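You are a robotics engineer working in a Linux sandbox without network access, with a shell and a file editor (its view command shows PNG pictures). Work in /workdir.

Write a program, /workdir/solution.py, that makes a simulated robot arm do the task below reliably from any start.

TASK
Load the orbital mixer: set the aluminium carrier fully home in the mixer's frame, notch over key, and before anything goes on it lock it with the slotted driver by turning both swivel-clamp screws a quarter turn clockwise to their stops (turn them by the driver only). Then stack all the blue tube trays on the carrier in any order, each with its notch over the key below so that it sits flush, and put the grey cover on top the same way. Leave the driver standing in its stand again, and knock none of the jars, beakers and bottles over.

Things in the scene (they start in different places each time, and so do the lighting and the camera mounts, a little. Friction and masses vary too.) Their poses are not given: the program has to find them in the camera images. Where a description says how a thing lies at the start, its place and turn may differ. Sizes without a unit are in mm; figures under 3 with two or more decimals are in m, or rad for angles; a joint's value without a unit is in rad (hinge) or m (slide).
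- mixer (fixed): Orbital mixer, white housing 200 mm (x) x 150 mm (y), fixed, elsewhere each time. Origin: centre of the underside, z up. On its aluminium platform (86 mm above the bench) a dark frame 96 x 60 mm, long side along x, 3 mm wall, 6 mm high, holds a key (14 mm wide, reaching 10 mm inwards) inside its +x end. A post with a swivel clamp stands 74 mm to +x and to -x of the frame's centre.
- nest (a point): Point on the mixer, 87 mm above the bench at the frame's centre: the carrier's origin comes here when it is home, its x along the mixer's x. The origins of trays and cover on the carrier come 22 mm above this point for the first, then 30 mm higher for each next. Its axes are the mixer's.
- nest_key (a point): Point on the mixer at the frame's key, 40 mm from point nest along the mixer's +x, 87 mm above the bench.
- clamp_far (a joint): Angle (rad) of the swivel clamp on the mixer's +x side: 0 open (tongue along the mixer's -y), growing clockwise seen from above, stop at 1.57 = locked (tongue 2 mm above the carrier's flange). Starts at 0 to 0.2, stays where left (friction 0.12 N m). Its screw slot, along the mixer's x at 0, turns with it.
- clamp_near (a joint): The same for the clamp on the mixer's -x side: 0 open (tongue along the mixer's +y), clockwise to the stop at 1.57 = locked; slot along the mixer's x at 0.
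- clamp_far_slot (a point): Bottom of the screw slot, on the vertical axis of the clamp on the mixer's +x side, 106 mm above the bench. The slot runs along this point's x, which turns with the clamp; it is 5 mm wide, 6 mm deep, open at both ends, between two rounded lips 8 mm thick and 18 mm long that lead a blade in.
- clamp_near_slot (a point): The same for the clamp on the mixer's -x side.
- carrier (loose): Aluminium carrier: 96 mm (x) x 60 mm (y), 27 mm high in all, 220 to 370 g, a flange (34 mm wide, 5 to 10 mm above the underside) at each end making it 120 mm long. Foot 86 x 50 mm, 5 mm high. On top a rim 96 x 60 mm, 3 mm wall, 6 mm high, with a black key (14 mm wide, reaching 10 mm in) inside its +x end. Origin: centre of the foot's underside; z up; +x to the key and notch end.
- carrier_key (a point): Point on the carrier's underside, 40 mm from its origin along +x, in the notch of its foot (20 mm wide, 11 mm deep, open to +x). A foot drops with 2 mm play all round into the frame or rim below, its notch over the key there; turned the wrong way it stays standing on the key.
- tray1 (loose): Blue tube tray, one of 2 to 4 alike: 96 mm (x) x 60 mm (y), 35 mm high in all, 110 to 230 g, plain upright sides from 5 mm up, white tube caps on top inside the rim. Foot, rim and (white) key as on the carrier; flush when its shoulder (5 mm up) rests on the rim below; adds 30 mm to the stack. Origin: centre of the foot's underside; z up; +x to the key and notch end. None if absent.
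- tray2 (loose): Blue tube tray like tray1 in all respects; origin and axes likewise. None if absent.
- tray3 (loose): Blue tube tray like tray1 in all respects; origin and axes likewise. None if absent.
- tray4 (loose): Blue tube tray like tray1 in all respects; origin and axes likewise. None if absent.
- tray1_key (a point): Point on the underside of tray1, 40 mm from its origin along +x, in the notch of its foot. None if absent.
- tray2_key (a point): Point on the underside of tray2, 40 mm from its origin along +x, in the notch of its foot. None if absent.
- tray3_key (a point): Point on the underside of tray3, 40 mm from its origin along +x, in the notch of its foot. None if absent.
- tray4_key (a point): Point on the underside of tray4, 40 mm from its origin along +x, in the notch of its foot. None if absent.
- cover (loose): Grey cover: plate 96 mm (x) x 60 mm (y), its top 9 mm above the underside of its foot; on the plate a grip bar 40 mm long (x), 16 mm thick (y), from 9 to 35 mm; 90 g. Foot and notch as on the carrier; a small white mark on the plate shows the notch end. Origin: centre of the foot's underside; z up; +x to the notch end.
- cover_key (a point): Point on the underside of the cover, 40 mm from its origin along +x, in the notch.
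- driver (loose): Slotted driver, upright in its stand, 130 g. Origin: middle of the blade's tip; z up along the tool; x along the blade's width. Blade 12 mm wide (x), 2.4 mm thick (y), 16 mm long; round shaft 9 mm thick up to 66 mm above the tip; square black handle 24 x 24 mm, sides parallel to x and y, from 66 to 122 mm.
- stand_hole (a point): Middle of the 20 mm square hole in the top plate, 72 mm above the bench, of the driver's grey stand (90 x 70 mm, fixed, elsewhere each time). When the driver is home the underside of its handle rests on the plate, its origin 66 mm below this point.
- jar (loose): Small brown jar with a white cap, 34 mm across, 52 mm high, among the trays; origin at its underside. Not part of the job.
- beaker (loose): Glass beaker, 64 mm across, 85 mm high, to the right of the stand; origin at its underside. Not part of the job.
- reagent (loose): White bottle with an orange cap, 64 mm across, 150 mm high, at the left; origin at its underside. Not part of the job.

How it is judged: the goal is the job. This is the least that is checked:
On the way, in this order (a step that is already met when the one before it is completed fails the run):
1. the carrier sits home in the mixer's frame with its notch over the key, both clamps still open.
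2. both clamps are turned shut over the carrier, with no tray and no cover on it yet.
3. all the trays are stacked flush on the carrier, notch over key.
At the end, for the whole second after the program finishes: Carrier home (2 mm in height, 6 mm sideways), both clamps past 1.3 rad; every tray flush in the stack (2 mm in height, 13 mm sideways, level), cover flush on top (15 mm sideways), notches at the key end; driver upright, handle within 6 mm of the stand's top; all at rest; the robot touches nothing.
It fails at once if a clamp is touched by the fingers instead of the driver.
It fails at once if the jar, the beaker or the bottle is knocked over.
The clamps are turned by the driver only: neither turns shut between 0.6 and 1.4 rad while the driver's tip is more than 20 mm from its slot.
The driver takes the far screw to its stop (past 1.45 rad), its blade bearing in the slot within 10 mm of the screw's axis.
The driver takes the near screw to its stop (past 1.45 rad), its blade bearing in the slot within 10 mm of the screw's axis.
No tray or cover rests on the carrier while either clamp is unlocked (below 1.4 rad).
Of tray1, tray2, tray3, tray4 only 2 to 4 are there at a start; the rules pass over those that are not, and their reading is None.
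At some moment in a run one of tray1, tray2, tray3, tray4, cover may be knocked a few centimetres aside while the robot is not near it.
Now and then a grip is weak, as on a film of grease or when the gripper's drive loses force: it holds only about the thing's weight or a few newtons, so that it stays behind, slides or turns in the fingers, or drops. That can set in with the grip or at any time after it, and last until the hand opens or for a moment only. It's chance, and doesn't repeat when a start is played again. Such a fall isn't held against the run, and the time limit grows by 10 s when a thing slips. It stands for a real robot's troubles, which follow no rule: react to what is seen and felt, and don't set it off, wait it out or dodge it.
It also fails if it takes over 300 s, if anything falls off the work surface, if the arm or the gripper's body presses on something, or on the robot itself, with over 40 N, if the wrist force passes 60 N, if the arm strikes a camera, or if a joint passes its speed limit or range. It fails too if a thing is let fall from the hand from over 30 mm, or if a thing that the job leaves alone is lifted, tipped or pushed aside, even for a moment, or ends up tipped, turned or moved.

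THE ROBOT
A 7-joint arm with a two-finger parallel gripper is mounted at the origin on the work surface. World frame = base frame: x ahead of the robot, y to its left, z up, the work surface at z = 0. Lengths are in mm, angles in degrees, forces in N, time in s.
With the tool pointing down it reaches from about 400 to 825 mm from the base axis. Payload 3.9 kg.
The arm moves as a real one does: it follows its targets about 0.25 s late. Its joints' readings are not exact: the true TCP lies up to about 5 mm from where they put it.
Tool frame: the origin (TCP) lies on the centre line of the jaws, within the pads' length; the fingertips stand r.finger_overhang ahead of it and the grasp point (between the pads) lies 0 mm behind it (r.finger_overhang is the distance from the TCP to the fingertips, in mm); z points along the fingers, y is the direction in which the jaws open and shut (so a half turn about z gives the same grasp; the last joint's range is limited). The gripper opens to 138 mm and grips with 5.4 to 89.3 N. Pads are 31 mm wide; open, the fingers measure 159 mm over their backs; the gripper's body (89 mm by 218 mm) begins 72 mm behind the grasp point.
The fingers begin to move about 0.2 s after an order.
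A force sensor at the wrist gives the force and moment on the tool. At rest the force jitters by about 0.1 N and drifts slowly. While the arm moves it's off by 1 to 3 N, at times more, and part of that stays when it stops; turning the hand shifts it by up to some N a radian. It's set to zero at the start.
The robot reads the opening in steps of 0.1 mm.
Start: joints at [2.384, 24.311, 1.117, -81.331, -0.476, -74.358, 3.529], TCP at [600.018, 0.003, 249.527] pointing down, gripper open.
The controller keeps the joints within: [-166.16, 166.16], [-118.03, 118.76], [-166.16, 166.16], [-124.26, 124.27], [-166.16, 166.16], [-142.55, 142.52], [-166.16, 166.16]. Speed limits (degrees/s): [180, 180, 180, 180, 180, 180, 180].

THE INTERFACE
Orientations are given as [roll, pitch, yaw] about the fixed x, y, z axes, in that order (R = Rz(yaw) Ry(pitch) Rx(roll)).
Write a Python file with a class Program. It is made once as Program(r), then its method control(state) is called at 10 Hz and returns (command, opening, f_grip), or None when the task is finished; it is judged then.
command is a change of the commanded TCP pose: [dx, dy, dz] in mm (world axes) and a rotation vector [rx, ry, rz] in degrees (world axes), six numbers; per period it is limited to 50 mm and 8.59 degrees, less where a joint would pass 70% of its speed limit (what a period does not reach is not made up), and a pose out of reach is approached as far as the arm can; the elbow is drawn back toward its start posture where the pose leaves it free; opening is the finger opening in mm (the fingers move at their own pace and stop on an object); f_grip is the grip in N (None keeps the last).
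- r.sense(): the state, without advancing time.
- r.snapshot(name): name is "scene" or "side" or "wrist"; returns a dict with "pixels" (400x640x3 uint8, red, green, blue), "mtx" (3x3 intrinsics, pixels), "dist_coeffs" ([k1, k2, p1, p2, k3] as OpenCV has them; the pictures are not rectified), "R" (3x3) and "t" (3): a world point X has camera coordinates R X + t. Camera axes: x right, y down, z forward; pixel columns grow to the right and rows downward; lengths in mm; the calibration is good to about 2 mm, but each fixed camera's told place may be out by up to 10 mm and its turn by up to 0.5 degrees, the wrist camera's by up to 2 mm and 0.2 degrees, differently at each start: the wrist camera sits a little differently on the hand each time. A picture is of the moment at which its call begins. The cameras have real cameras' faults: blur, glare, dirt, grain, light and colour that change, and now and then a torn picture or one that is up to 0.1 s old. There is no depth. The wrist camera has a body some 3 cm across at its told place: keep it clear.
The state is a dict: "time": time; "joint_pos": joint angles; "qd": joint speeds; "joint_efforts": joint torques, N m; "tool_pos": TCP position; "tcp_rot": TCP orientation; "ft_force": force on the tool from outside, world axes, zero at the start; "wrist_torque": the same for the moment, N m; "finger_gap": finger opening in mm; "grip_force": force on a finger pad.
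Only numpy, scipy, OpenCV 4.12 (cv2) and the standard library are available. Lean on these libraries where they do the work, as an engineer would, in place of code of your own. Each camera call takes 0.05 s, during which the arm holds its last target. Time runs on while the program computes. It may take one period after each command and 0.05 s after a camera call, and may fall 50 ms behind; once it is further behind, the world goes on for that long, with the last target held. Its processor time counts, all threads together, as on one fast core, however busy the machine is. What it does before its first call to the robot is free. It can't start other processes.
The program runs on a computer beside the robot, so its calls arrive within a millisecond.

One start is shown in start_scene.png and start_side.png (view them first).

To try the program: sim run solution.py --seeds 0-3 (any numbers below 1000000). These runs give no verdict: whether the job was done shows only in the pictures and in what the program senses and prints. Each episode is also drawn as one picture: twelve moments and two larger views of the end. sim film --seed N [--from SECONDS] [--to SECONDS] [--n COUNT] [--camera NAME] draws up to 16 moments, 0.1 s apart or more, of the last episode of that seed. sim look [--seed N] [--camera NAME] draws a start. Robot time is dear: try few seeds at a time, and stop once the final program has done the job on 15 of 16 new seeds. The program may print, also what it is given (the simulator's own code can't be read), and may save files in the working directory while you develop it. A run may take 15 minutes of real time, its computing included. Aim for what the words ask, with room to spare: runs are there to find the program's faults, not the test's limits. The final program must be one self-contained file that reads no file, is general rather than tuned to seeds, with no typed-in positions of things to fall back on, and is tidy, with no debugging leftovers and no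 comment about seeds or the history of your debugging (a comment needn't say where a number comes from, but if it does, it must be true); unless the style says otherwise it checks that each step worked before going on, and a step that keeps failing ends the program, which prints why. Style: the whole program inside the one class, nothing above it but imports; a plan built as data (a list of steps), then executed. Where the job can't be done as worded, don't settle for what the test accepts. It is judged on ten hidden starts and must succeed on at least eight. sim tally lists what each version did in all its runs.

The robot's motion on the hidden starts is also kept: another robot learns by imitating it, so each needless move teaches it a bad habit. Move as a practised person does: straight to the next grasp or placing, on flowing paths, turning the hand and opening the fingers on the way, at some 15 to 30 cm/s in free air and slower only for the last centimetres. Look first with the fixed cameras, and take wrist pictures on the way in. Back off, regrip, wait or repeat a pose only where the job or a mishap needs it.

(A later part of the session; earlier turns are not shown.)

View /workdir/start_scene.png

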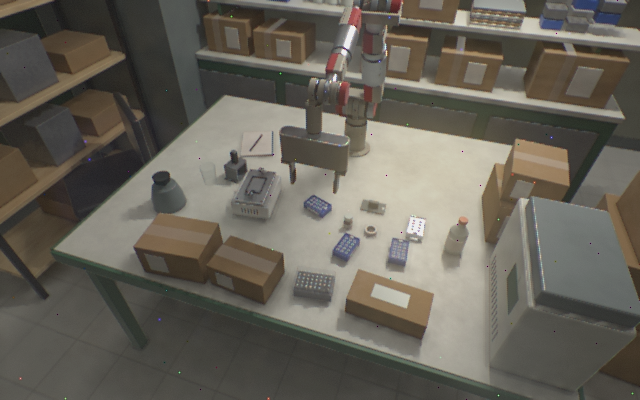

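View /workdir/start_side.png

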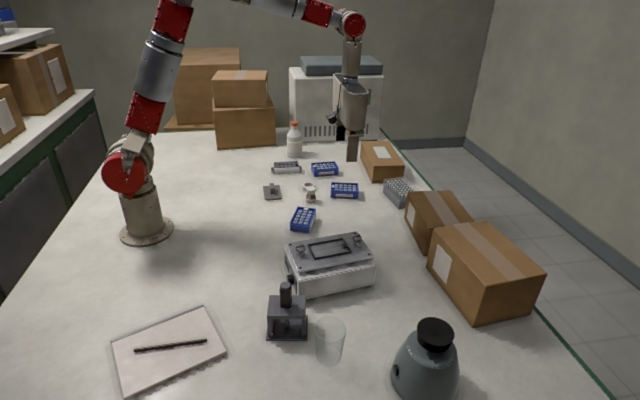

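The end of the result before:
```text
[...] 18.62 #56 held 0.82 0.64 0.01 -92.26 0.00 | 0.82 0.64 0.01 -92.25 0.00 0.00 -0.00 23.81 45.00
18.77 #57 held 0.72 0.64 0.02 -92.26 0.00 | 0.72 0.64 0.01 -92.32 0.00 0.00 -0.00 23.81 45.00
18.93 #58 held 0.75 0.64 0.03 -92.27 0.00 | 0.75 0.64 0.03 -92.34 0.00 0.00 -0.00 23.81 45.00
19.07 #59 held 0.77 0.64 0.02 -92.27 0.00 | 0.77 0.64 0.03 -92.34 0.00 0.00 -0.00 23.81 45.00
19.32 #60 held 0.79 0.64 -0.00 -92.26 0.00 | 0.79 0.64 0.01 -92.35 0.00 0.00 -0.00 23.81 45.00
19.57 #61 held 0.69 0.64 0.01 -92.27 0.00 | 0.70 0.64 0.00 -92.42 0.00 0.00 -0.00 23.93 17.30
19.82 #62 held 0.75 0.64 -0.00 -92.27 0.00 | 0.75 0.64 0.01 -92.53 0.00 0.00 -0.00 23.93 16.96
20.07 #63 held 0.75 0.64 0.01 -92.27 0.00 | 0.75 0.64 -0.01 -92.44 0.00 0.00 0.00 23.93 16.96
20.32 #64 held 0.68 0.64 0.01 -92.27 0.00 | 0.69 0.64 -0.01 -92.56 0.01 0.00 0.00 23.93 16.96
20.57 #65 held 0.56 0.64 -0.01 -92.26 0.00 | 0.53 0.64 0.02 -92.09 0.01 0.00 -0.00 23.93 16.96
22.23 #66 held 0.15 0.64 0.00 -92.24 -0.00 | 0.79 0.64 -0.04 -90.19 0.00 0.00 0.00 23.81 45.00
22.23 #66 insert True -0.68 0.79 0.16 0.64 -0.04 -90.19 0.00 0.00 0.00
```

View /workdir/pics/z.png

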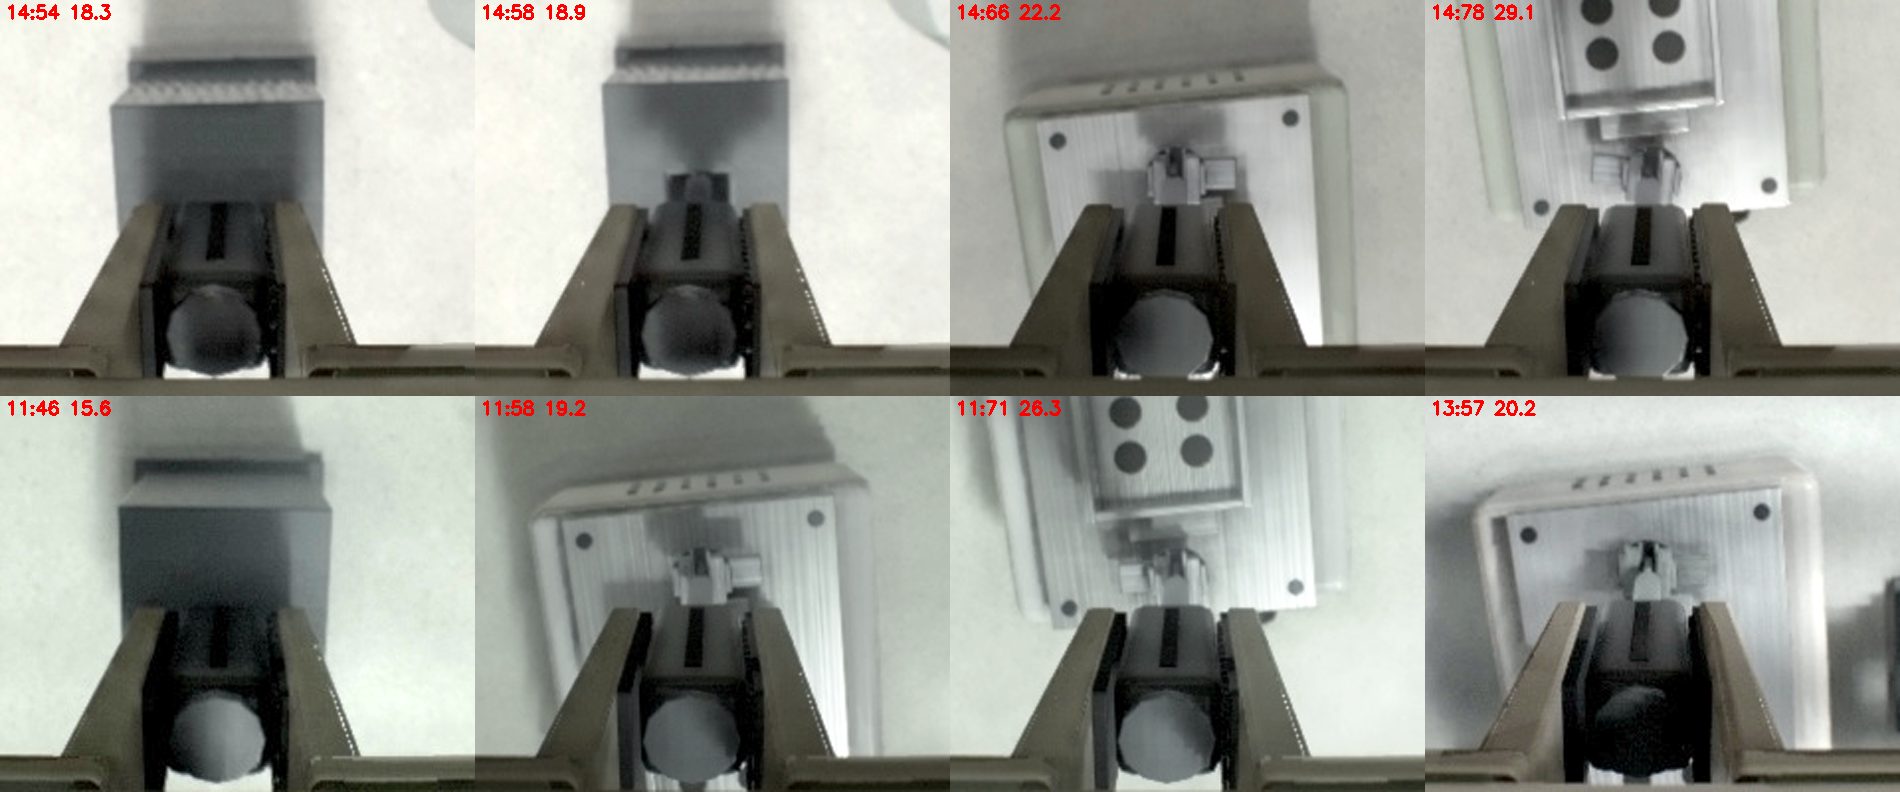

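```bash
cd /workdir && python3 - <<'E'
import sys; sys.path.insert(0,'dev')
from ed import *
sub('''            settling = np.linalg.norm(sway + 3 * drift) < 2 * play
''','''            settling = not feel or np.linalg.norm(sway + 3 * drift) < 2 * play
''')
sub('''                for turn in (0,) if part.kind''','''                spare = 0 if part.kind == "driver" else np.clip(room - 14, 0, 7)
                for turn in (0,) if part.kind''')
sub('''shift=shift, opening=opening, room=room, direct=direct, cost=cost))''','''shift=shift, opening=min(opening + 2 * round(spare), 138), play=4 + spare / 2,
                                room=room, direct=direct, cost=cost))''')
sub('depth + 6, play=4, feel=False','depth + 6, grasp.play, feel=False')
sub('for offset in ((0, 0), (0, 1.8), (0, -1.8), (2, 0), (-2, 0)):\n            if any(offset):','for again, offset in enumerate(((0, 0), (0, 0), (0, 1.8), (0, -1.8), (2, 0), (-2, 0))):\n            if again:')
E
cat dev/probe0.py dev/off.py; du -sh data
```

```text
import numpy as np, pickle, os, time
class Program:
    def __init__(s, r):
        s.r=r
        print([a for a in dir(r) if not a.startswith('_')], r.finger_overhang)
        st=r.sense(); print(st)
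        d={'state':st}
        for n in ('scene','side','wrist'):
            d[n]=[r.snapshot(n) for _ in range(3)]
            x=d[n][0]
            print(n,{k:np.round(v,4).tolist() for k,v in x.items() if k!='pixels'}, -np.array(x['R']).T@np.array(x['t']))
        i=0
        while os.path.exists(f'/workdir/data/s{i}.pkl'): i+=1
        pickle.dump(d,open(f'/workdir/data/s{i}.pkl','wb')); print('saved',i, os.getcwd())
    def control(s,st): return None
import sys,pickle,time,glob,numpy as np,cv2
sys.path.insert(0,'.'); from solution import Program
np.set_printoptions(precision=2,suppress=True,linewidth=200)
class R:
    finger_overhang=11.
    def __init__(s,d): s.d=d; s.n={}
    def sense(s): return s.d['state']
    def snapshot(s,n): s.n[n]=s.n.get(n,-1)+1; return s.d[n][s.n[n]%3]
ims=[]
COL=dict(carrier=(255,0,0),cover=(0,255,0),mixer=(255,255,0),stand=(255,0,255),tray=(0,255,255),driver=(0,0,0),jar=(255,128,0),roll=(255,255,255),bottle=(0,0,255))
for f in sys.argv[1:]:
    d=pickle.load(open(f,'rb')); p=Program(R(d)); p.state=d['state']; N=[]
    p.note=lambda *a: N.append(a); t=time.process_time(); p.survey(); t=time.process_time()-t
    g=p.choose_grasp(p.only('carrier'))
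    print(f,round(t,1),[round(float(n[1]),2) for n in N if n[0] in('blue','tray')],'carrier',p.coords(p.only('carrier').pose)[:4],'bottle',p.only('bottle').pose[:2,3],g.turn,g.opening,round(g.room))
    v=p.fixed_views(3)[0]; xs,ys=p.bench
    im=cv2.resize(p.sample(v.rgb,p.plan_pixels(v,xs,ys,25.)).astype(np.uint8),None,fx=1.65,fy=1.65)
    for th in p.things:
        c=lambda q:(int((q[1]-ys[0])*.55),int((q[0]-xs[0])*.55)); cv2.circle(im,c(th.pose[:2,3]),5,COL[th.kind],2); cv2.line(im,c(th.pose[:2,3]),c(p.apply(th.pose,np.array([30.,0,0]))),COL[th.kind],1)
    im=im[::-1,::-1].copy(); cv2.putText(im,f[5:],(5,15),0,.5,(255,0,0)); ims.append(im)
while len(ims)%3: ims.append(ims[0]*0)
cv2.imwrite('pics/z.png',np.vstack([np.hstack(ims[3*k:3*k+3]) for k in range(len(ims)//3)])[...,::-1])
359M	data
```

```bash
cd /workdir && cat > dev/probe2.py <<'E'
import pickle
class Program:
    def __init__(s, r):
        d={'state':r.sense()}
        for n in ('scene','side','wrist'): d[n]=[r.snapshot(n) for _ in range(3)]
        i=100
        while True:
            try: f=open(f'/workdir/data/s{i}.pkl','xb'); break
            except FileExistsError: i+=1
        pickle.dump(d,f); f.close(); print('saved',i)
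    def control(s,st): return None
E
sim run dev/probe2.py --seeds 100-123 | grep -e ^seed.*ran -e saved | paste - - | awk '{print $2,$NF}' | tr '\n' ' '; python3 dev/off.py data/s1{00..11}.pkl; cp pics/z.png pics/za.png; python3 dev/off.py data/s1{12..23}.pkl
```

View /workdir/pics/za.png

View /workdir/pics/z.png

```text
100: 103 101: 100 102: 101 103: 102 104: 104 105: 106 106: 105 107: 107 108: 108 109: 109 110: 110 111: 111 112: 112 113: 113 114: 114 115: 115 116: 116 117: 117 118: 118 119: 119 120: 120 121: 121 122: 122 123: 123 data/s100.pkl 7.7 [0.25, 0.56, 0.53, 0.28] carrier [438. 379.   0. -10.] bottle [543. 484.] 0 98 12
data/s101.pkl 8.2 [0.2, 0.46, 0.45, 0.44, 0.3] carrier [ 402.  367.    0. -140.] bottle [531. 529.] 0 90 67
data/s102.pkl 7.6 [0.16, 0.44, 0.43, 0.39, 0.34] carrier [ 540.  148.    0. -130.] bottle [546. 577.] 0 90 37
data/s103.pkl 8.2 [0.26, 0.53, 0.5, 0.43, 0.41] carrier [483. 367.   0. -20.] bottle [558. 487.] 0 124 16
data/s104.pkl 8.2 [0.19, 0.56, 0.41, 0.24] carrier [486. 343.   0. -30.] bottle [501. 532.] 0 90 38
data/s105.pkl 8.2 [0.22, 0.58, 0.56, 0.27] carrier [471. 325.   0. -60.] bottle [504. 499.] 0 90 55
data/s106.pkl 8.5 [0.23, 0.55, 0.54, 0.47, 0.26] carrier [399. 382.   0. -20.] bottle [528. 514.] 0 90 32
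data/s107.pkl 8.3 [0.28, 0.43, 0.4, 0.26] carrier [ 453.  295.    0. -170.] bottle [444. 505.] 180 90 55
data/s108.pkl 6.3 [0.27, 0.58, 0.58, 0.56, 0.55] carrier [471. 352.   0. -40.] bottle [534. 502.] 0 76 12
data/s109.pkl 7.3 [0.21, 0.64, 0.62, 0.25] carrier [405. 301.   0.  20.] bottle [501. 517.] 0 90 79
data/s110.pkl 7.2 [0.26, 0.57, 0.53, 0.24] carrier [432. 310.   0. -20.] bottle [576. 511.] 0 90 59
data/s111.pkl 7.2 [0.27, 0.66, 0.64, 0.29] carrier [375. 367.   0.  10.] bottle [573. 463.] 0 90 99
data/s112.pkl 7.6 [0.21, 0.69, 0.64, 0.27] carrier [468. 304.   0. -20.] bottle [492. 478.] 0 90 28
data/s113.pkl 7.2 [0.28, 0.64, 0.56, 0.27] carrier [414. 271.   0.   0.] bottle [486. 493.] 0 90 78
data/s114.pkl 7.5 [0.18, 0.51, 0.46, 0.3] carrier [492. 307.   0.  20.] bottle [462. 484.] 0 90 32
data/s115.pkl 7.0 [0.24, 0.71, 0.69, 0.68, 0.67] carrier [474. 367.   0.  10.] bottle [525. 502.] 0 120 12
data/s116.pkl 7.8 [0.28, 0.66, 0.61, 0.28] carrier [456. 319.   0. -30.] bottle [477. 544.] 0 90 48
data/s117.pkl 7.6 [0.23, 0.56, 0.51, 0.24] carrier [363. 415.   0.  20.] bottle [525. 457.] 0 90 87
data/s118.pkl 7.9 [0.21, 0.5, 0.49, 0.49, 0.48] carrier [492. 358.   0.   0.] bottle [540. 496.] 0 98 5
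data/s119.pkl 8.2 [0.27, 0.48, 0.48, 0.45, 0.43] carrier [372. 343.   0. -20.] bottle [474. 535.] 0 90 71
data/s120.pkl 8.1 [0.27, 0.52, 0.46, 0.45, 0.32] carrier [471. 289.   0. -30.] bottle [534. 472.] 0 90 33
data/s121.pkl 7.7 [0.2, 0.71, 0.71, 0.68, 0.24] carrier [498. 373.   0.   0.] bottle [447. 535.] 0 84 18
data/s122.pkl 7.8 [0.24, 0.51, 0.49, 0.26] carrier [453. 307.   0. -30.] bottle [537. 508.] 0 90 52
data/s123.pkl 7.7 [0.18, 0.55, 0.53, 0.53, 0.31] carrier [474. 289.   0. -10.] bottle [501. 481.] 0 90 50
```

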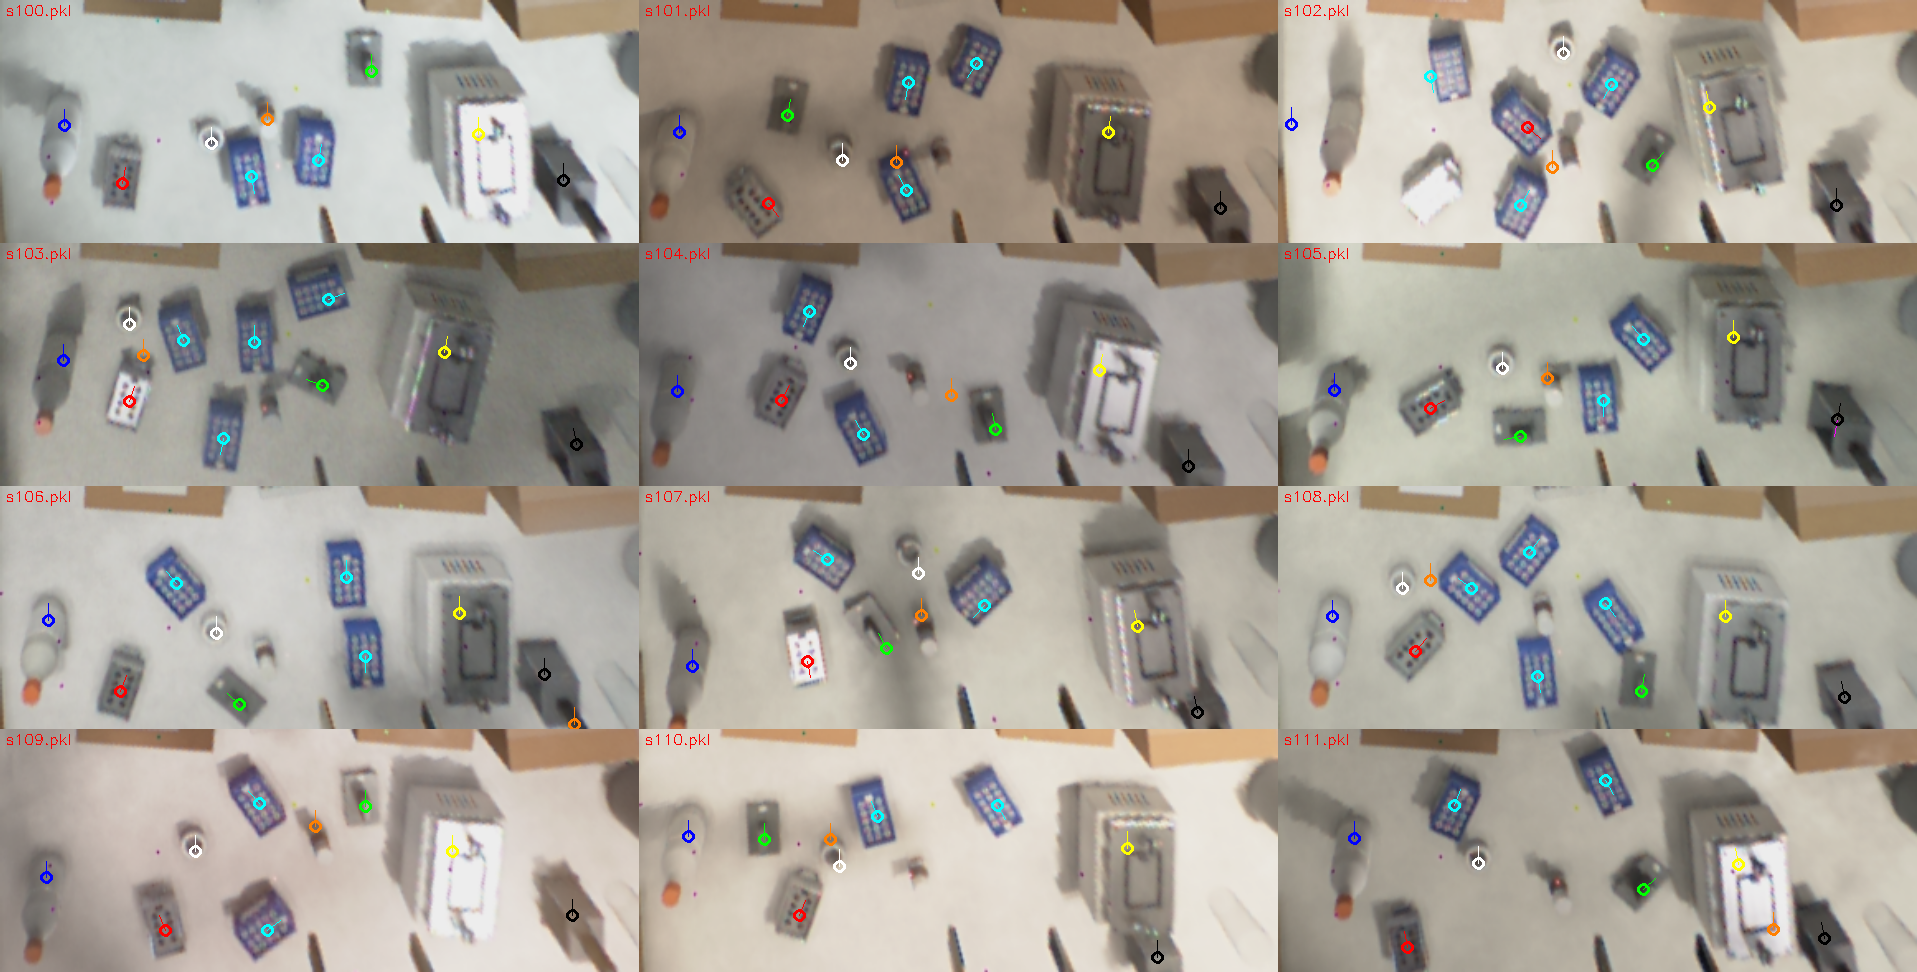

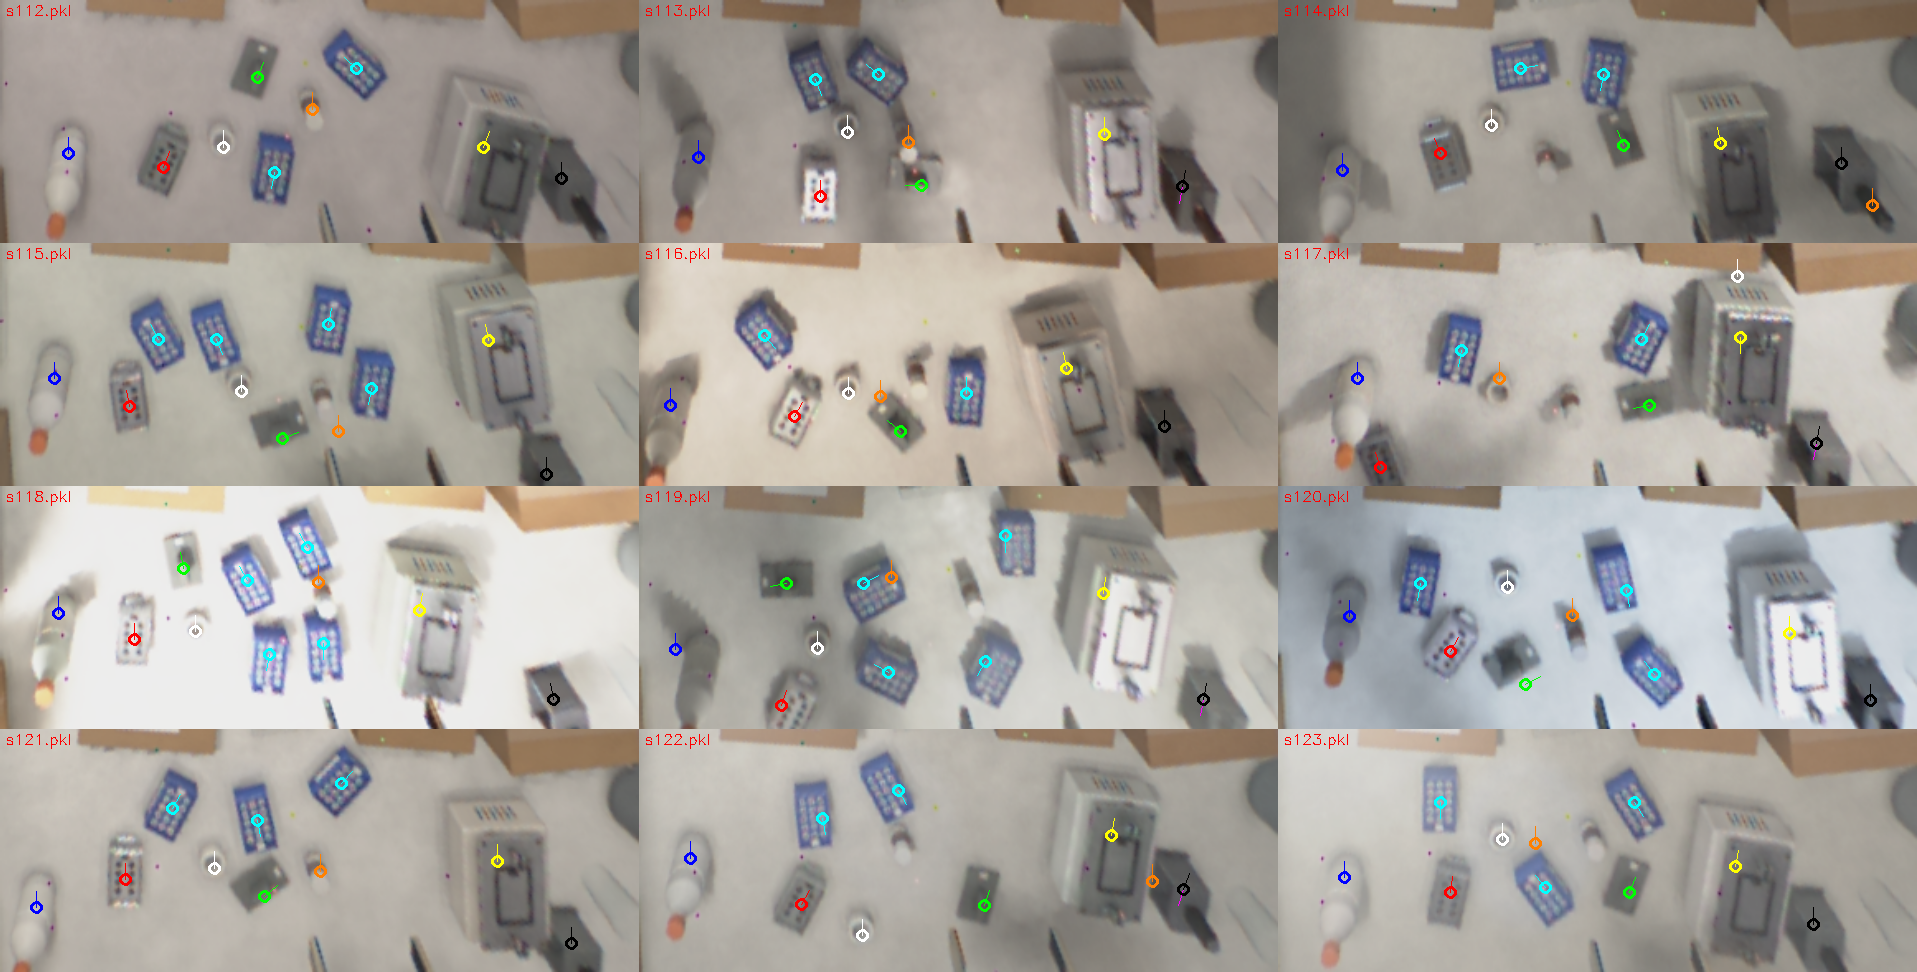

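```bash
cd /workdir && export OMP_NUM_THREADS=1 OPENBLAS_NUM_THREADS=1 && cat > dev/off2.py <<'E'
import sys,pickle,numpy as np,cv2
sys.path.insert(0,'.'); from solution import Program
class R:
    finger_overhang=11.
    def __init__(s,d): s.d=d; s.n={}
    def sense(s): return s.d['state']
    def snapshot(s,n): s.n[n]=s.n.get(n,-1)+1; return s.d[n][s.n[n]%3]
def mk(i):
    d=pickle.load(open(f'data/s{i}.pkl','rb')); p=Program(R(d)); p.state=d['state']; return p,d
if __name__=='__main__':
    rows=[]
    for i in sys.argv[1:]:
        p,d=mk(i); V=p.fixed_views(3); b=p.blueness(V)
        ims=[v.rgb.astype(np.uint8) for v in V]
        bl=np.vstack([cv2.resize((np.clip(x,0,.3)*850).astype(np.uint8)[::-1,::-1],(640,200)) for x in b]); ims.append(np.dstack([bl]*3))
        rows.append(np.hstack(ims))
    cv2.imwrite('pics/z.png',np.vstack(rows)[...,::-1])
E
python3 dev/off2.py 102 120 123
```

View /workdir/pics/z.png

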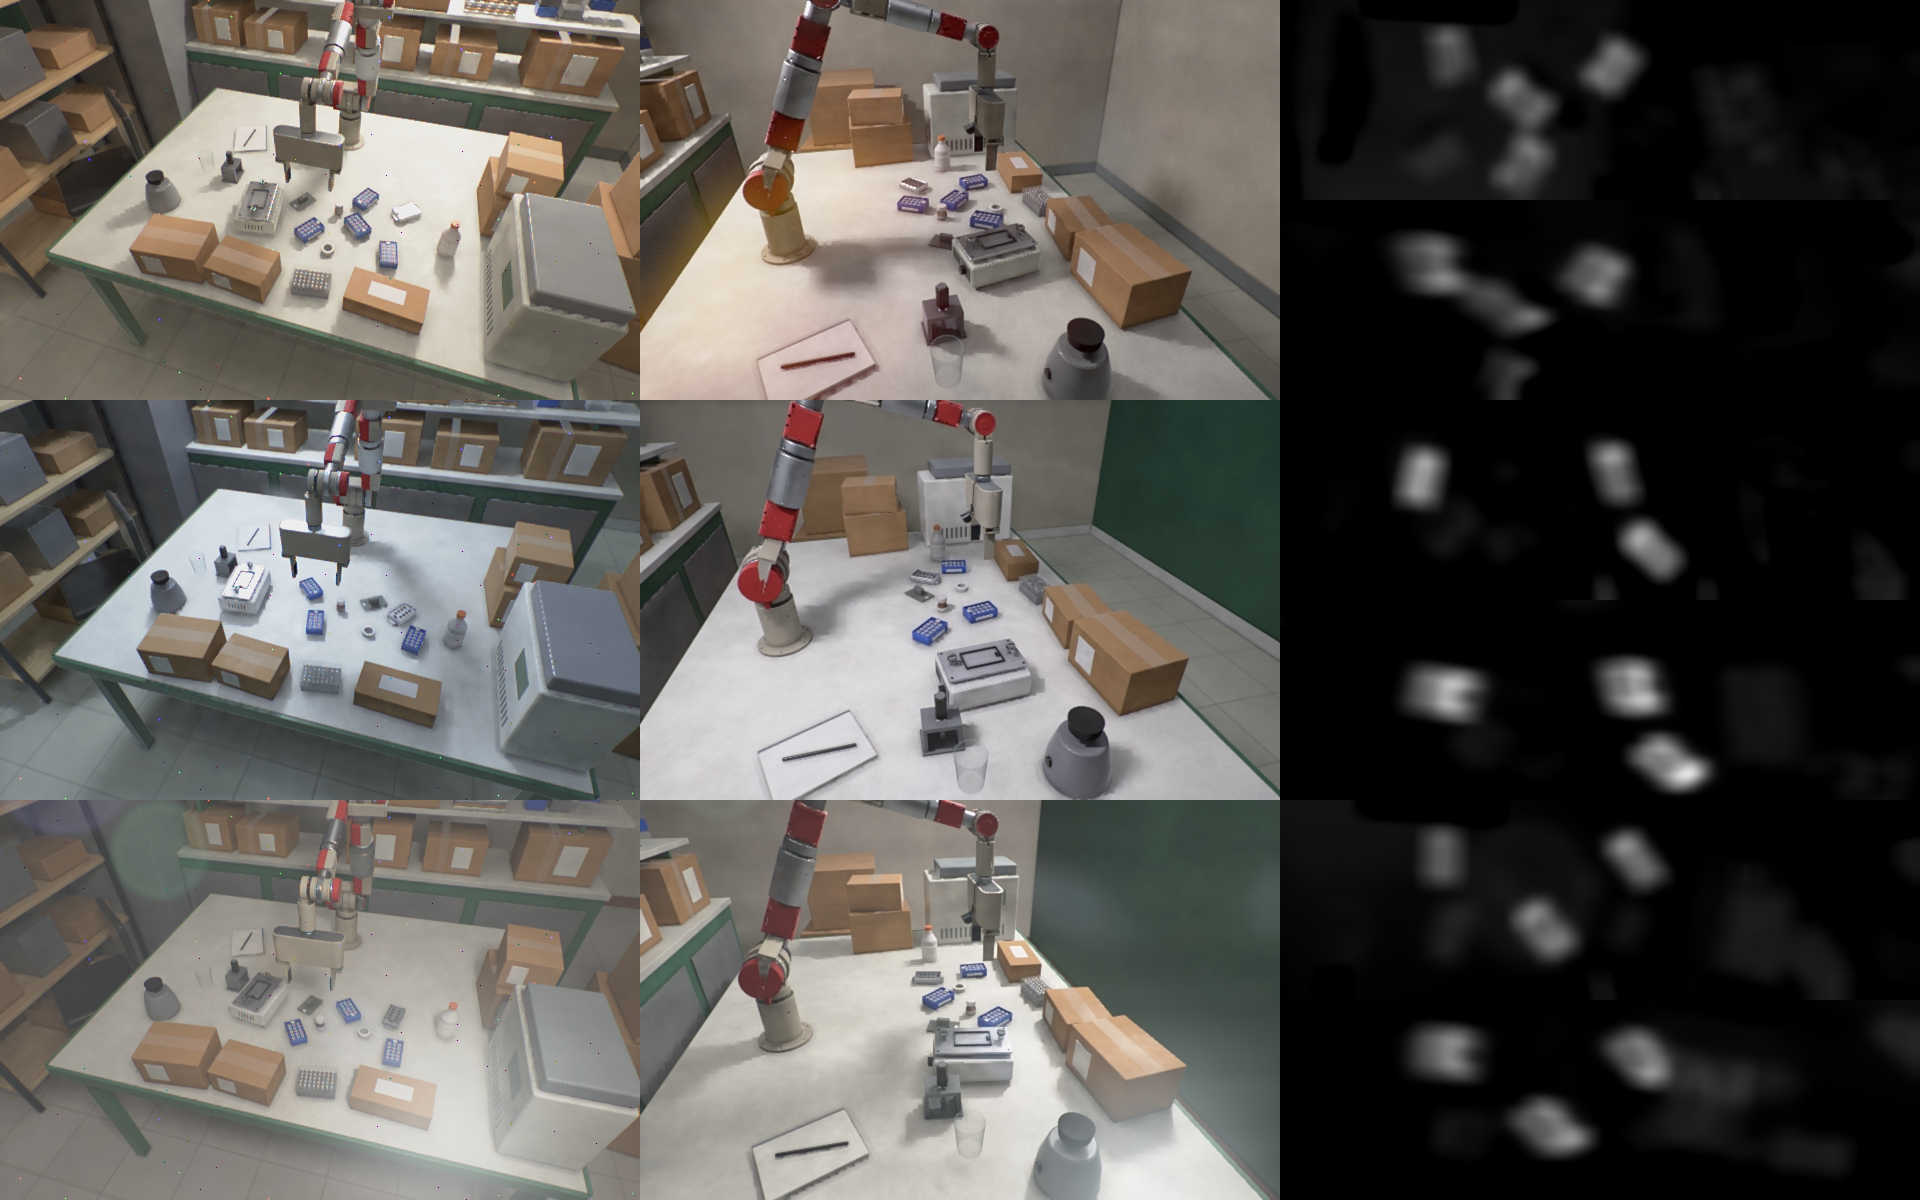

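```bash
cd /workdir && export OMP_NUM_THREADS=1 OPENBLAS_NUM_THREADS=1 && python3 - <<'E'
import sys; sys.path.insert(0,'dev')
from ed import *
sub('''        views = self.fixed_views(3)
        self.stack.append(''','''        views = self.fixed_views(3)
        self.register(views)
        self.stack.append(''')
sub('''    def yaws(self, kind, step):''','''    def register(self, views):
        """Shift the side camera's picture so that it puts the blue trays where the scene camera does."""
        scene, side = self.blueness(views)
        match = cv2.matchTemplate(np.pad(side, 14), scene ** 2, cv2.TM_CCORR)
        shift = (np.array(np.unravel_index(match.argmax(), match.shape)) - 14) * self.GRID
        centre = [np.average(self.bench[k], weights=(scene ** 4).sum(1 - k) + 1e-9) for k in (0, 1)]
        pixels = self.project(views[1], np.c_[[centre, centre + shift], [28, 28]])
        self.centring["side"] = pixels[1] - pixels[0]
        views[1].mtx[:2, 2] += self.centring["side"]

    def yaws(self, kind, step):''')
sub('''            for part in self.stack[1:]:
                self.hide(views[-1], part)''','''            views[-1].mtx[:2, 2] += self.centring.get(name, 0)
            for part in self.stack[1:]:
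                self.hide(views[-1], part)''')
sub('self.mount, self.state, self.clutter = np.zeros(3), None, {}','self.mount, self.centring, self.state, self.clutter = np.zeros(3), {}, None, {}')
sub('np.arange(330, 770, 3.0), np.arange(-560, 600, 3.0)','np.arange(330, 770, self.GRID), np.arange(-560, 600, self.GRID)')
sub('''    GRIP, JAW_ROOM, TRIES = 45, 16, 5
''','''    GRIP, JAW_ROOM, TRIES, GRID = 45, 16, 5, 3.0
''')
sub('''            blue.append(cv2.blur(cv2.morphologyEx(plan, cv2.MORPH_CLOSE, np.ones((7, 7))), (15, 15)))
''','''            plan = cv2.blur(cv2.morphologyEx(plan, cv2.MORPH_CLOSE, np.ones((7, 7))), (15, 15))
            blue.append(cv2.morphologyEx(np.maximum(plan, 0), cv2.MORPH_TOPHAT, np.ones((45, 45))))
''')
E
cat > dev/off3.py <<'E'
import sys,glob,numpy as np
sys.path.insert(0,'dev'); from off2 import *
from multiprocessing import Pool
def f(i):
    p,d=mk(i); V=p.fixed_views(3); p.register(V)
    p.stack.append(p.add("mixer", p.best_spot(p.bench_scores(V, "mixer"))[0]))
    b=p.blueness(V); s,y=p.bench_scores(V,'tray'); out=[]
    for k in range(5):
        pose,best=p.best_spot((s+b.mean(0),y),apart=75); p.add('tray',pose); ij=tuple(int(round((pose[a,3]-p.bench[a][0])/3)) for a in (0,1))
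        out.append('%2.0f(%2.0f,%2.0f)'%(100*s[ij],100*b[0][ij],100*b[1][ij]))
    sb=p.bench_scores(V,'bottle'); q,sc=p.best_spot(sb); q2,sc2=p.best_spot(sb,[q],45)
    return '%3d %s %s bottle %s %.2f %.2f'%(i,np.round(p.centring['side'],1),' '.join(out),q[:2,3],sc,sc2)
if __name__=='__main__':
    for l in Pool(4).map(f,list(range(16))+list(range(100,124))): print(l)
E
python3 dev/off3.py
```

```text
  0 [0.7 3.6] 36(15,14) 35(14,17) 34(15,15) 32(16,12) 27( 2, 0) bottle [474. 523.] 0.11 0.09
  1 [-0.7  4.9] 37( 9,13) 35( 6,11) 31( 9,11) 23( 0, 1) 23( 0, 0) bottle [594. 499.] 0.11 0.07
  2 [-4.9  7. ] 39(14,13) 35(11,11) 24(12,15) 18( 8,18) 27( 3, 2) bottle [540. 568.] 0.08 0.07
  3 [-1.8  6.6] 40(11,11) 37(12,12) 32(15, 7) 16( 9,15) 25( 0, 1) bottle [513. 493.] 0.16 0.11
  4 [-0.2  3.5] 44( 7,12) 31(12, 9) 33( 6,10) 29( 7,13) 30( 2, 0) bottle [ 363. -560.] 0.16 0.14
  5 [-3.7  1.3] 43(15,12) 40(14, 7) 39(13, 9) 34(14, 9) 28( 4, 0) bottle [561. 502.] 0.15 0.08
  6 [-5.   1.2] 41( 7, 8) 36( 8,11) 35( 6, 9) 26( 5,15) 31( 1, 0) bottle [606. 463.] 0.11 0.08
  7 [-1.3  2.8] 44(12,11) 43(15,11) 38(12,10) 29(20,13) 27( 3, 0) bottle [477. 508.] 0.13 0.09
  8 [-5.8  6.3] 38(11,14) 38( 8,13) 39( 7,10) 34(11,16) 26( 1, 2) bottle [513. 556.] 0.11 0.06
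  9 [-5.6  3.8] 32(12,12) 33(11,11) 29( 2, 1) 27( 3, 1) 24( 2, 2) bottle [543. 529.] 0.08 0.07
 10 [-5.   1.3] 44(12,11) 39(16,12) 37(10,11) 34(11,11) 26( 2, 2) bottle [498. 505.] 0.09 0.05
 11 [-1.5  0.1] 38(16,11) 36(14,16) 27( 2, 0) 26( 2, 0) 14( 8,16) bottle [525. 517.] 0.14 0.10
 12 [-9.9  4.8] 39(14,14) 35(10,19) 30( 9,17) 29( 1, 0) 15(10,11) bottle [534. 571.] 0.13 0.10
 13 [-4.8  1.4] 47(14, 9) 41(15, 5) 34( 0, 1) 28( 0, 0) 24( 1, 0) bottle [528. 529.] 0.15 0.10
 14 [-4.4  6.4] 41(15,16) 42(15,13) 38(14,17) 32(16,18) 30( 2, 2) bottle [468. 517.] 0.13 0.12
 15 [-5.6  5.8] 39(13,19) 39(14,12) 37(14, 5) 28( 1, 2) 26( 2, 0) bottle [516. 493.] 0.10 0.06
100 [-4.9  6.2] 35(14,21) 35(15,18) 30( 2, 0) 27( 2, 2) 26( 1, 4) bottle [561. 487.] 0.11 0.07
101 [-1.7  6.6] 41(12,14) 40(13,14) 36(12,15) 28( 4, 0) 27( 0, 1) bottle [531. 532.] 0.13 0.06
102 [-8.4 -2.6] 44( 8, 5) 32(12,12) 35( 8, 8) 33( 7, 9) 30( 2, 0) bottle [567. 478.] 0.08 0.08
103 [-1.5  6.3] 37(12,13) 36(14,13) 32(15,13) 33(12,13) 27( 2, 3) bottle [576. 550.] 0.08 0.08
104 [-5.6  5.2] 33(12,15) 31(13,12) 25( 1, 1) 24( 0, 0) 24( 0, 0) bottle [522. 535.] 0.11 0.07
105 [-1.3  3.8] 45(17,12) 42(19, 7) 30( 5, 2) 26( 3, 1) 25( 3, 3) bottle [507. 499.] 0.15 0.06
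106 [1.4 3.1] 44(16, 4) 37(14, 7) 33(16, 5) 29( 2, 0) 26( 1, 0) bottle [528. 514.] 0.15 0.07
107 [-10.3   5.5] 39( 9,20) 37( 9,14) 25( 1, 1) 24( 3, 0) 25( 1, 0) bottle [477. 508.] 0.10 0.10
108 [4.4 0.1] 44(16,17) 42(14,15) 39(19,15) 37(17,17) 33( 3, 1) bottle [525. 502.] 0.15 0.08
109 [-2.7  4.3] 43( 8,10) 33(10,14) 28( 0, 0) 25( 3, 0) 17( 1, 9) bottle [720.  28.] 0.08 0.06
110 [-3.2  5.7] 42(13,14) 37(13,16) 29( 0, 0) 27( 0, 0) 25( 0, 1) bottle [594. 514.] 0.11 0.07
111 [-1.1  2.5] 40(17,12) 38(15,16) 17( 9,19) 26( 5, 1) 27( 2, 0) bottle [573. 463.] 0.12 0.07
112 [-4.6  4.2] 46(13,14) 36(12,14) 32( 3, 1) 29( 2, 0) 24( 2, 2) bottle [498. 478.] 0.13 0.09
113 [-3.8  5.4] 32( 7,22) 26(10,18) 30( 0, 2) 26( 4, 1) 16( 3,10) bottle [519. 586.] 0.10 0.08
114 [3. 2.] 31(15, 9) 32(13,10) 29( 3, 2) 26( 2, 1) 24( 1, 1) bottle [459. 487.] 0.07 0.04
115 [-5.8  3. ] 43(18,15) 39(14,18) 41(15,12) 35(17,15) 25( 4, 1) bottle [546. 505.] 0.12 0.09
116 [-2.6  2.8] 35(14,18) 34(13,16) 32( 2, 2) 27( 1, 1) 26( 3, 2) bottle [483. 541.] 0.12 0.11
117 [0.9 2. ] 35(15,22) 37(13,17) 27( 3, 0) 24( 0, 1) 22( 1, 1) bottle [522. 457.] 0.14 0.06
118 [1.4 1.2] 30(14,16) 30(13,14) 30(11,16) 31(11,10) 25( 0, 2) bottle [543. 571.] 0.11 0.08
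119 [ 2.4 -0.8] 39( 8,15) 38( 7,13) 39( 7,13) 36( 9,10) 25( 1, 0) bottle [456. 487.] 0.14 0.13
120 [-7.8  6.9] 48(14,15) 44(12,14) 31(17,19) 27( 2, 1) 26( 2, 2) bottle [561. 475.] 0.13 0.06
121 [-2.2  4.2] 43(15,14) 42(14,14) 40(13,13) 26( 3, 1) 23( 2, 2) bottle [462. 535.] 0.13 0.10
122 [-1.3  5.2] 38(16,14) 35(12,15) 32( 2, 1) 24( 1, 1) 22( 3, 3) bottle [540. 508.] 0.11 0.09
123 [2.  2.6] 37(13,12) 34(11,14) 33( 9,14) 31( 2, 1) 25( 3, 3) bottle [504. 547.] 0.07 0.06
```

```bash
cd /workdir && export OMP_NUM_THREADS=1 OPENBLAS_NUM_THREADS=1 && python3 - <<'E'
import sys; sys.path.insert(0,'dev')
from ed import *
between('    def register(self','    def yaws(self','''    def register(self, views):
        """Shift the side camera's picture so that it puts the trays' edges where the scene camera does."""
        blue = self.blueness(views)[0]
        scene, side = (np.maximum(self.scores(view, "tray", *self.bench, 0, self.yaws("tray", 10)[:18]), 0) ** 3
                       for view in views)
        match = sum(cv2.matchTemplate(np.pad(a, 14), b * blue, cv2.TM_CCORR) for a, b in zip(side, scene))
        shift = (np.array(np.unravel_index(match.argmax(), match.shape)) - 14) * self.GRID
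        centre = [np.average(self.bench[k], weights=(blue ** 4).sum(1 - k) + 1e-9) for k in (0, 1)]
        pixels = self.project(views[1], np.c_[[centre, centre + shift], [28, 28]])
        self.centring["side"] = pixels[1] - pixels[0]
        views[1].mtx[:2, 2] += self.centring["side"]

''')
E
python3 dev/off3.py
```

```text
  0 [3.9 0.8] 55(15,11) 53(14,13) 53(14,11) 50(15,11) 25( 2, 0) bottle [465. 520.] 0.12 0.09
  1 [ 0.9 -0.1] 57( 9, 9) 52( 9, 7) 49( 6, 9) 25( 0, 1) 24( 0, 1) bottle [594. 499.] 0.14 0.07
  2 [-2.4  3.5] 56(11,12) 52(14,13) 40(10,14) 26( 3, 2) 19( 0,14) bottle [714.  -8.] 0.07 0.07
  3 [-0.7  2.5] 53(12,11) 53(14, 7) 49(11,11) 25( 0, 1) 19( 1,13) bottle [510. 496.] 0.21 0.08
  4 [1.8 0.2] 58( 7,12) 49( 6, 7) 44(12, 8) 44( 6,11) 27( 0, 0) bottle [552. 490.] 0.14 0.15
  5 [-1.9 -1.8] 57(15, 9) 54(17, 9) 57(11, 7) 54(15, 9) 27( 3, 0) bottle [555. 502.] 0.16 0.08
  6 [-0.4 -1.3] 47( 8,11) 49( 5, 8) 45( 5, 9) 44( 5,10) 28( 2, 0) bottle [600. 466.] 0.13 0.08
  7 [0. 0.] 59(12,10) 52(14, 9) 51(16,10) 51(15, 8) 25( 2, 0) bottle [474. 511.] 0.15 0.06
  8 [-3.8  2.8] 57(12,11) 55(11,11) 56(11,10) 55( 7,12) 22( 3,10) bottle [510. 556.] 0.15 0.06
  9 [-2.3  0.5] 50(11, 9) 45(12,10) 28( 2, 2) 27( 2, 0) 24( 2, 2) bottle [540. 529.] 0.12 0.05
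 10 [-4.  -1.1] 51(13,11) 51(12,11) 49(12,11) 47(15,12) 29( 2, 1) bottle [498. 505.] 0.11 0.05
 11 [ 0.5 -2.5] 58(15,12) 51(17,15) 28( 2, 0) 27( 2, 0) 23( 2, 0) bottle [525. 517.] 0.12 0.07
 12 [-8.2  0.6] 53(15,14) 52(10,15) 53( 9,14) 25( 1, 0) 23( 3, 0) bottle [519. 505.] 0.15 0.07
 13 [-1.7  0.2] 59(14, 8) 49(15, 6) 27( 0, 1) 27( 0, 0) 23( 1, 0) bottle [522. 529.] 0.16 0.09
 14 [-2.2  3.2] 60(15,13) 55(16,16) 56(15,13) 56(14,13) 29( 1, 2) bottle [465. 517.] 0.18 0.07
 15 [-1.8  1.9] 53(13,12) 48(12,11) 48(14, 5) 28( 4, 1) 25( 1, 0) bottle [513. 493.] 0.13 0.06
100 [-2.2  1.9] 54(18,15) 52(14,18) 25( 1, 4) 21( 8, 0) 23( 2, 1) bottle [561. 484.] 0.13 0.05
101 [1.8 3.9] 53(13,13) 53(12,14) 52(12,13) 27( 4, 0) 25( 0, 0) bottle [528. 529.] 0.13 0.07
102 [-6.6 -4.5] 58( 7, 5) 45(11,11) 44( 7, 9) 41( 8, 7) 30( 2, 0) bottle [552. 481.] 0.09 0.08
103 [0.1 3.9] 49(16,13) 50(12,12) 47(15,13) 43(12,12) 25( 4, 1) bottle [564. 526.] 0.08 0.07
104 [-3.6  1.5] 55(12,10) 51(14, 9) 25( 0, 0) 23( 0, 0) 21( 1, 1) bottle [522. 535.] 0.12 0.06
105 [0.9 2. ] 54(17,11) 47(19, 9) 25( 3, 0) 24( 3, 3) 23( 4, 2) bottle [504. 499.] 0.16 0.06
106 [4.7 0.3] 55(15, 4) 54(16, 3) 51(14, 7) 28( 2, 0) 26( 1, 0) bottle [525. 517.] 0.15 0.05
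107 [-6.3  2.1] 50( 9,14) 51( 9,11) 25( 1, 1) 12( 0,21) 23( 0, 0) bottle [471. 508.] 0.16 0.07
108 [ 6.6 -3. ] 60(16,12) 56(16,14) 52(18,14) 52(17,12) 27( 2, 1) bottle [513. 502.] 0.16 0.08
109 [-0.5  0.9] 54(10,11) 54( 8,10) 28( 0, 0) 21( 0,12) 24( 2, 0) bottle [501. 517.] 0.09 0.08
110 [-1.4  2.3] 57(12,13) 52(13,13) 27( 0, 0) 26( 0, 1) 25( 0, 0) bottle [576. 511.] 0.14 0.07
111 [ 2.2 -0.6] 56(15,16) 56(15,13) 24( 4, 1) 26( 1, 1) 23( 2, 0) bottle [570. 463.] 0.14 0.07
112 [-0.7  0.5] 57(13,11) 54(12,11) 26( 2, 1) 23( 2, 1) 23( 2, 2) bottle [492. 478.] 0.17 0.07
113 [-0.6  0.4] 53(10, 9) 47( 7,10) 27( 0, 2) 24( 4, 1) 18( 1,12) bottle [486. 493.] 0.13 0.06
114 [ 3.9 -1.3] 52(15, 7) 49(13, 8) 27( 2, 1) 26( 3, 2) 21( 1,11) bottle [459. 484.] 0.09 0.03
115 [-1.9 -0.2] 59(17,11) 57(14,15) 54(18,11) 56(14,10) 27( 2, 1) bottle [540. 505.] 0.14 0.05
116 [ 0.9 -0.1] 52(14,15) 48(12,13) 26( 3, 2) 25( 2, 2) 25( 1, 0) bottle [474. 544.] 0.14 0.09
117 [ 5.6 -0.9] 53(15,16) 52(13,13) 25( 3, 0) 24( 0, 1) 17( 0, 8) bottle [519. 457.] 0.16 0.06
118 [ 4.7 -1.7] 50(14,12) 50(13,11) 49(10,12) 46(12,10) 24( 1, 1) bottle [516. 496.] 0.11 0.07
119 [ 4.5 -4.2] 54( 8,13) 52( 9,10) 48( 7,13) 46( 8,11) 22( 1, 0) bottle [450. 490.] 0.20 0.06
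120 [-4.7  3.5] 57(12,15) 56(14,15) 52(17,16) 27( 2, 2) 25( 2, 2) bottle [558. 475.] 0.12 0.06
121 [-0.2  1.3] 62(15,12) 57(15,13) 56(14,12) 26( 3, 1) 22( 2, 2) bottle [447. 532.] 0.14 0.07
122 [0.7 2.6] 60(16,12) 52(14,15) 28( 1, 1) 21( 2, 7) 22( 3, 3) bottle [537. 508.] 0.12 0.07
123 [ 4.4 -0.4] 54( 9,14) 52(11,12) 52(13,11) 29( 2, 2) 22( 3, 3) bottle [492. 484.] 0.07 0.05
```

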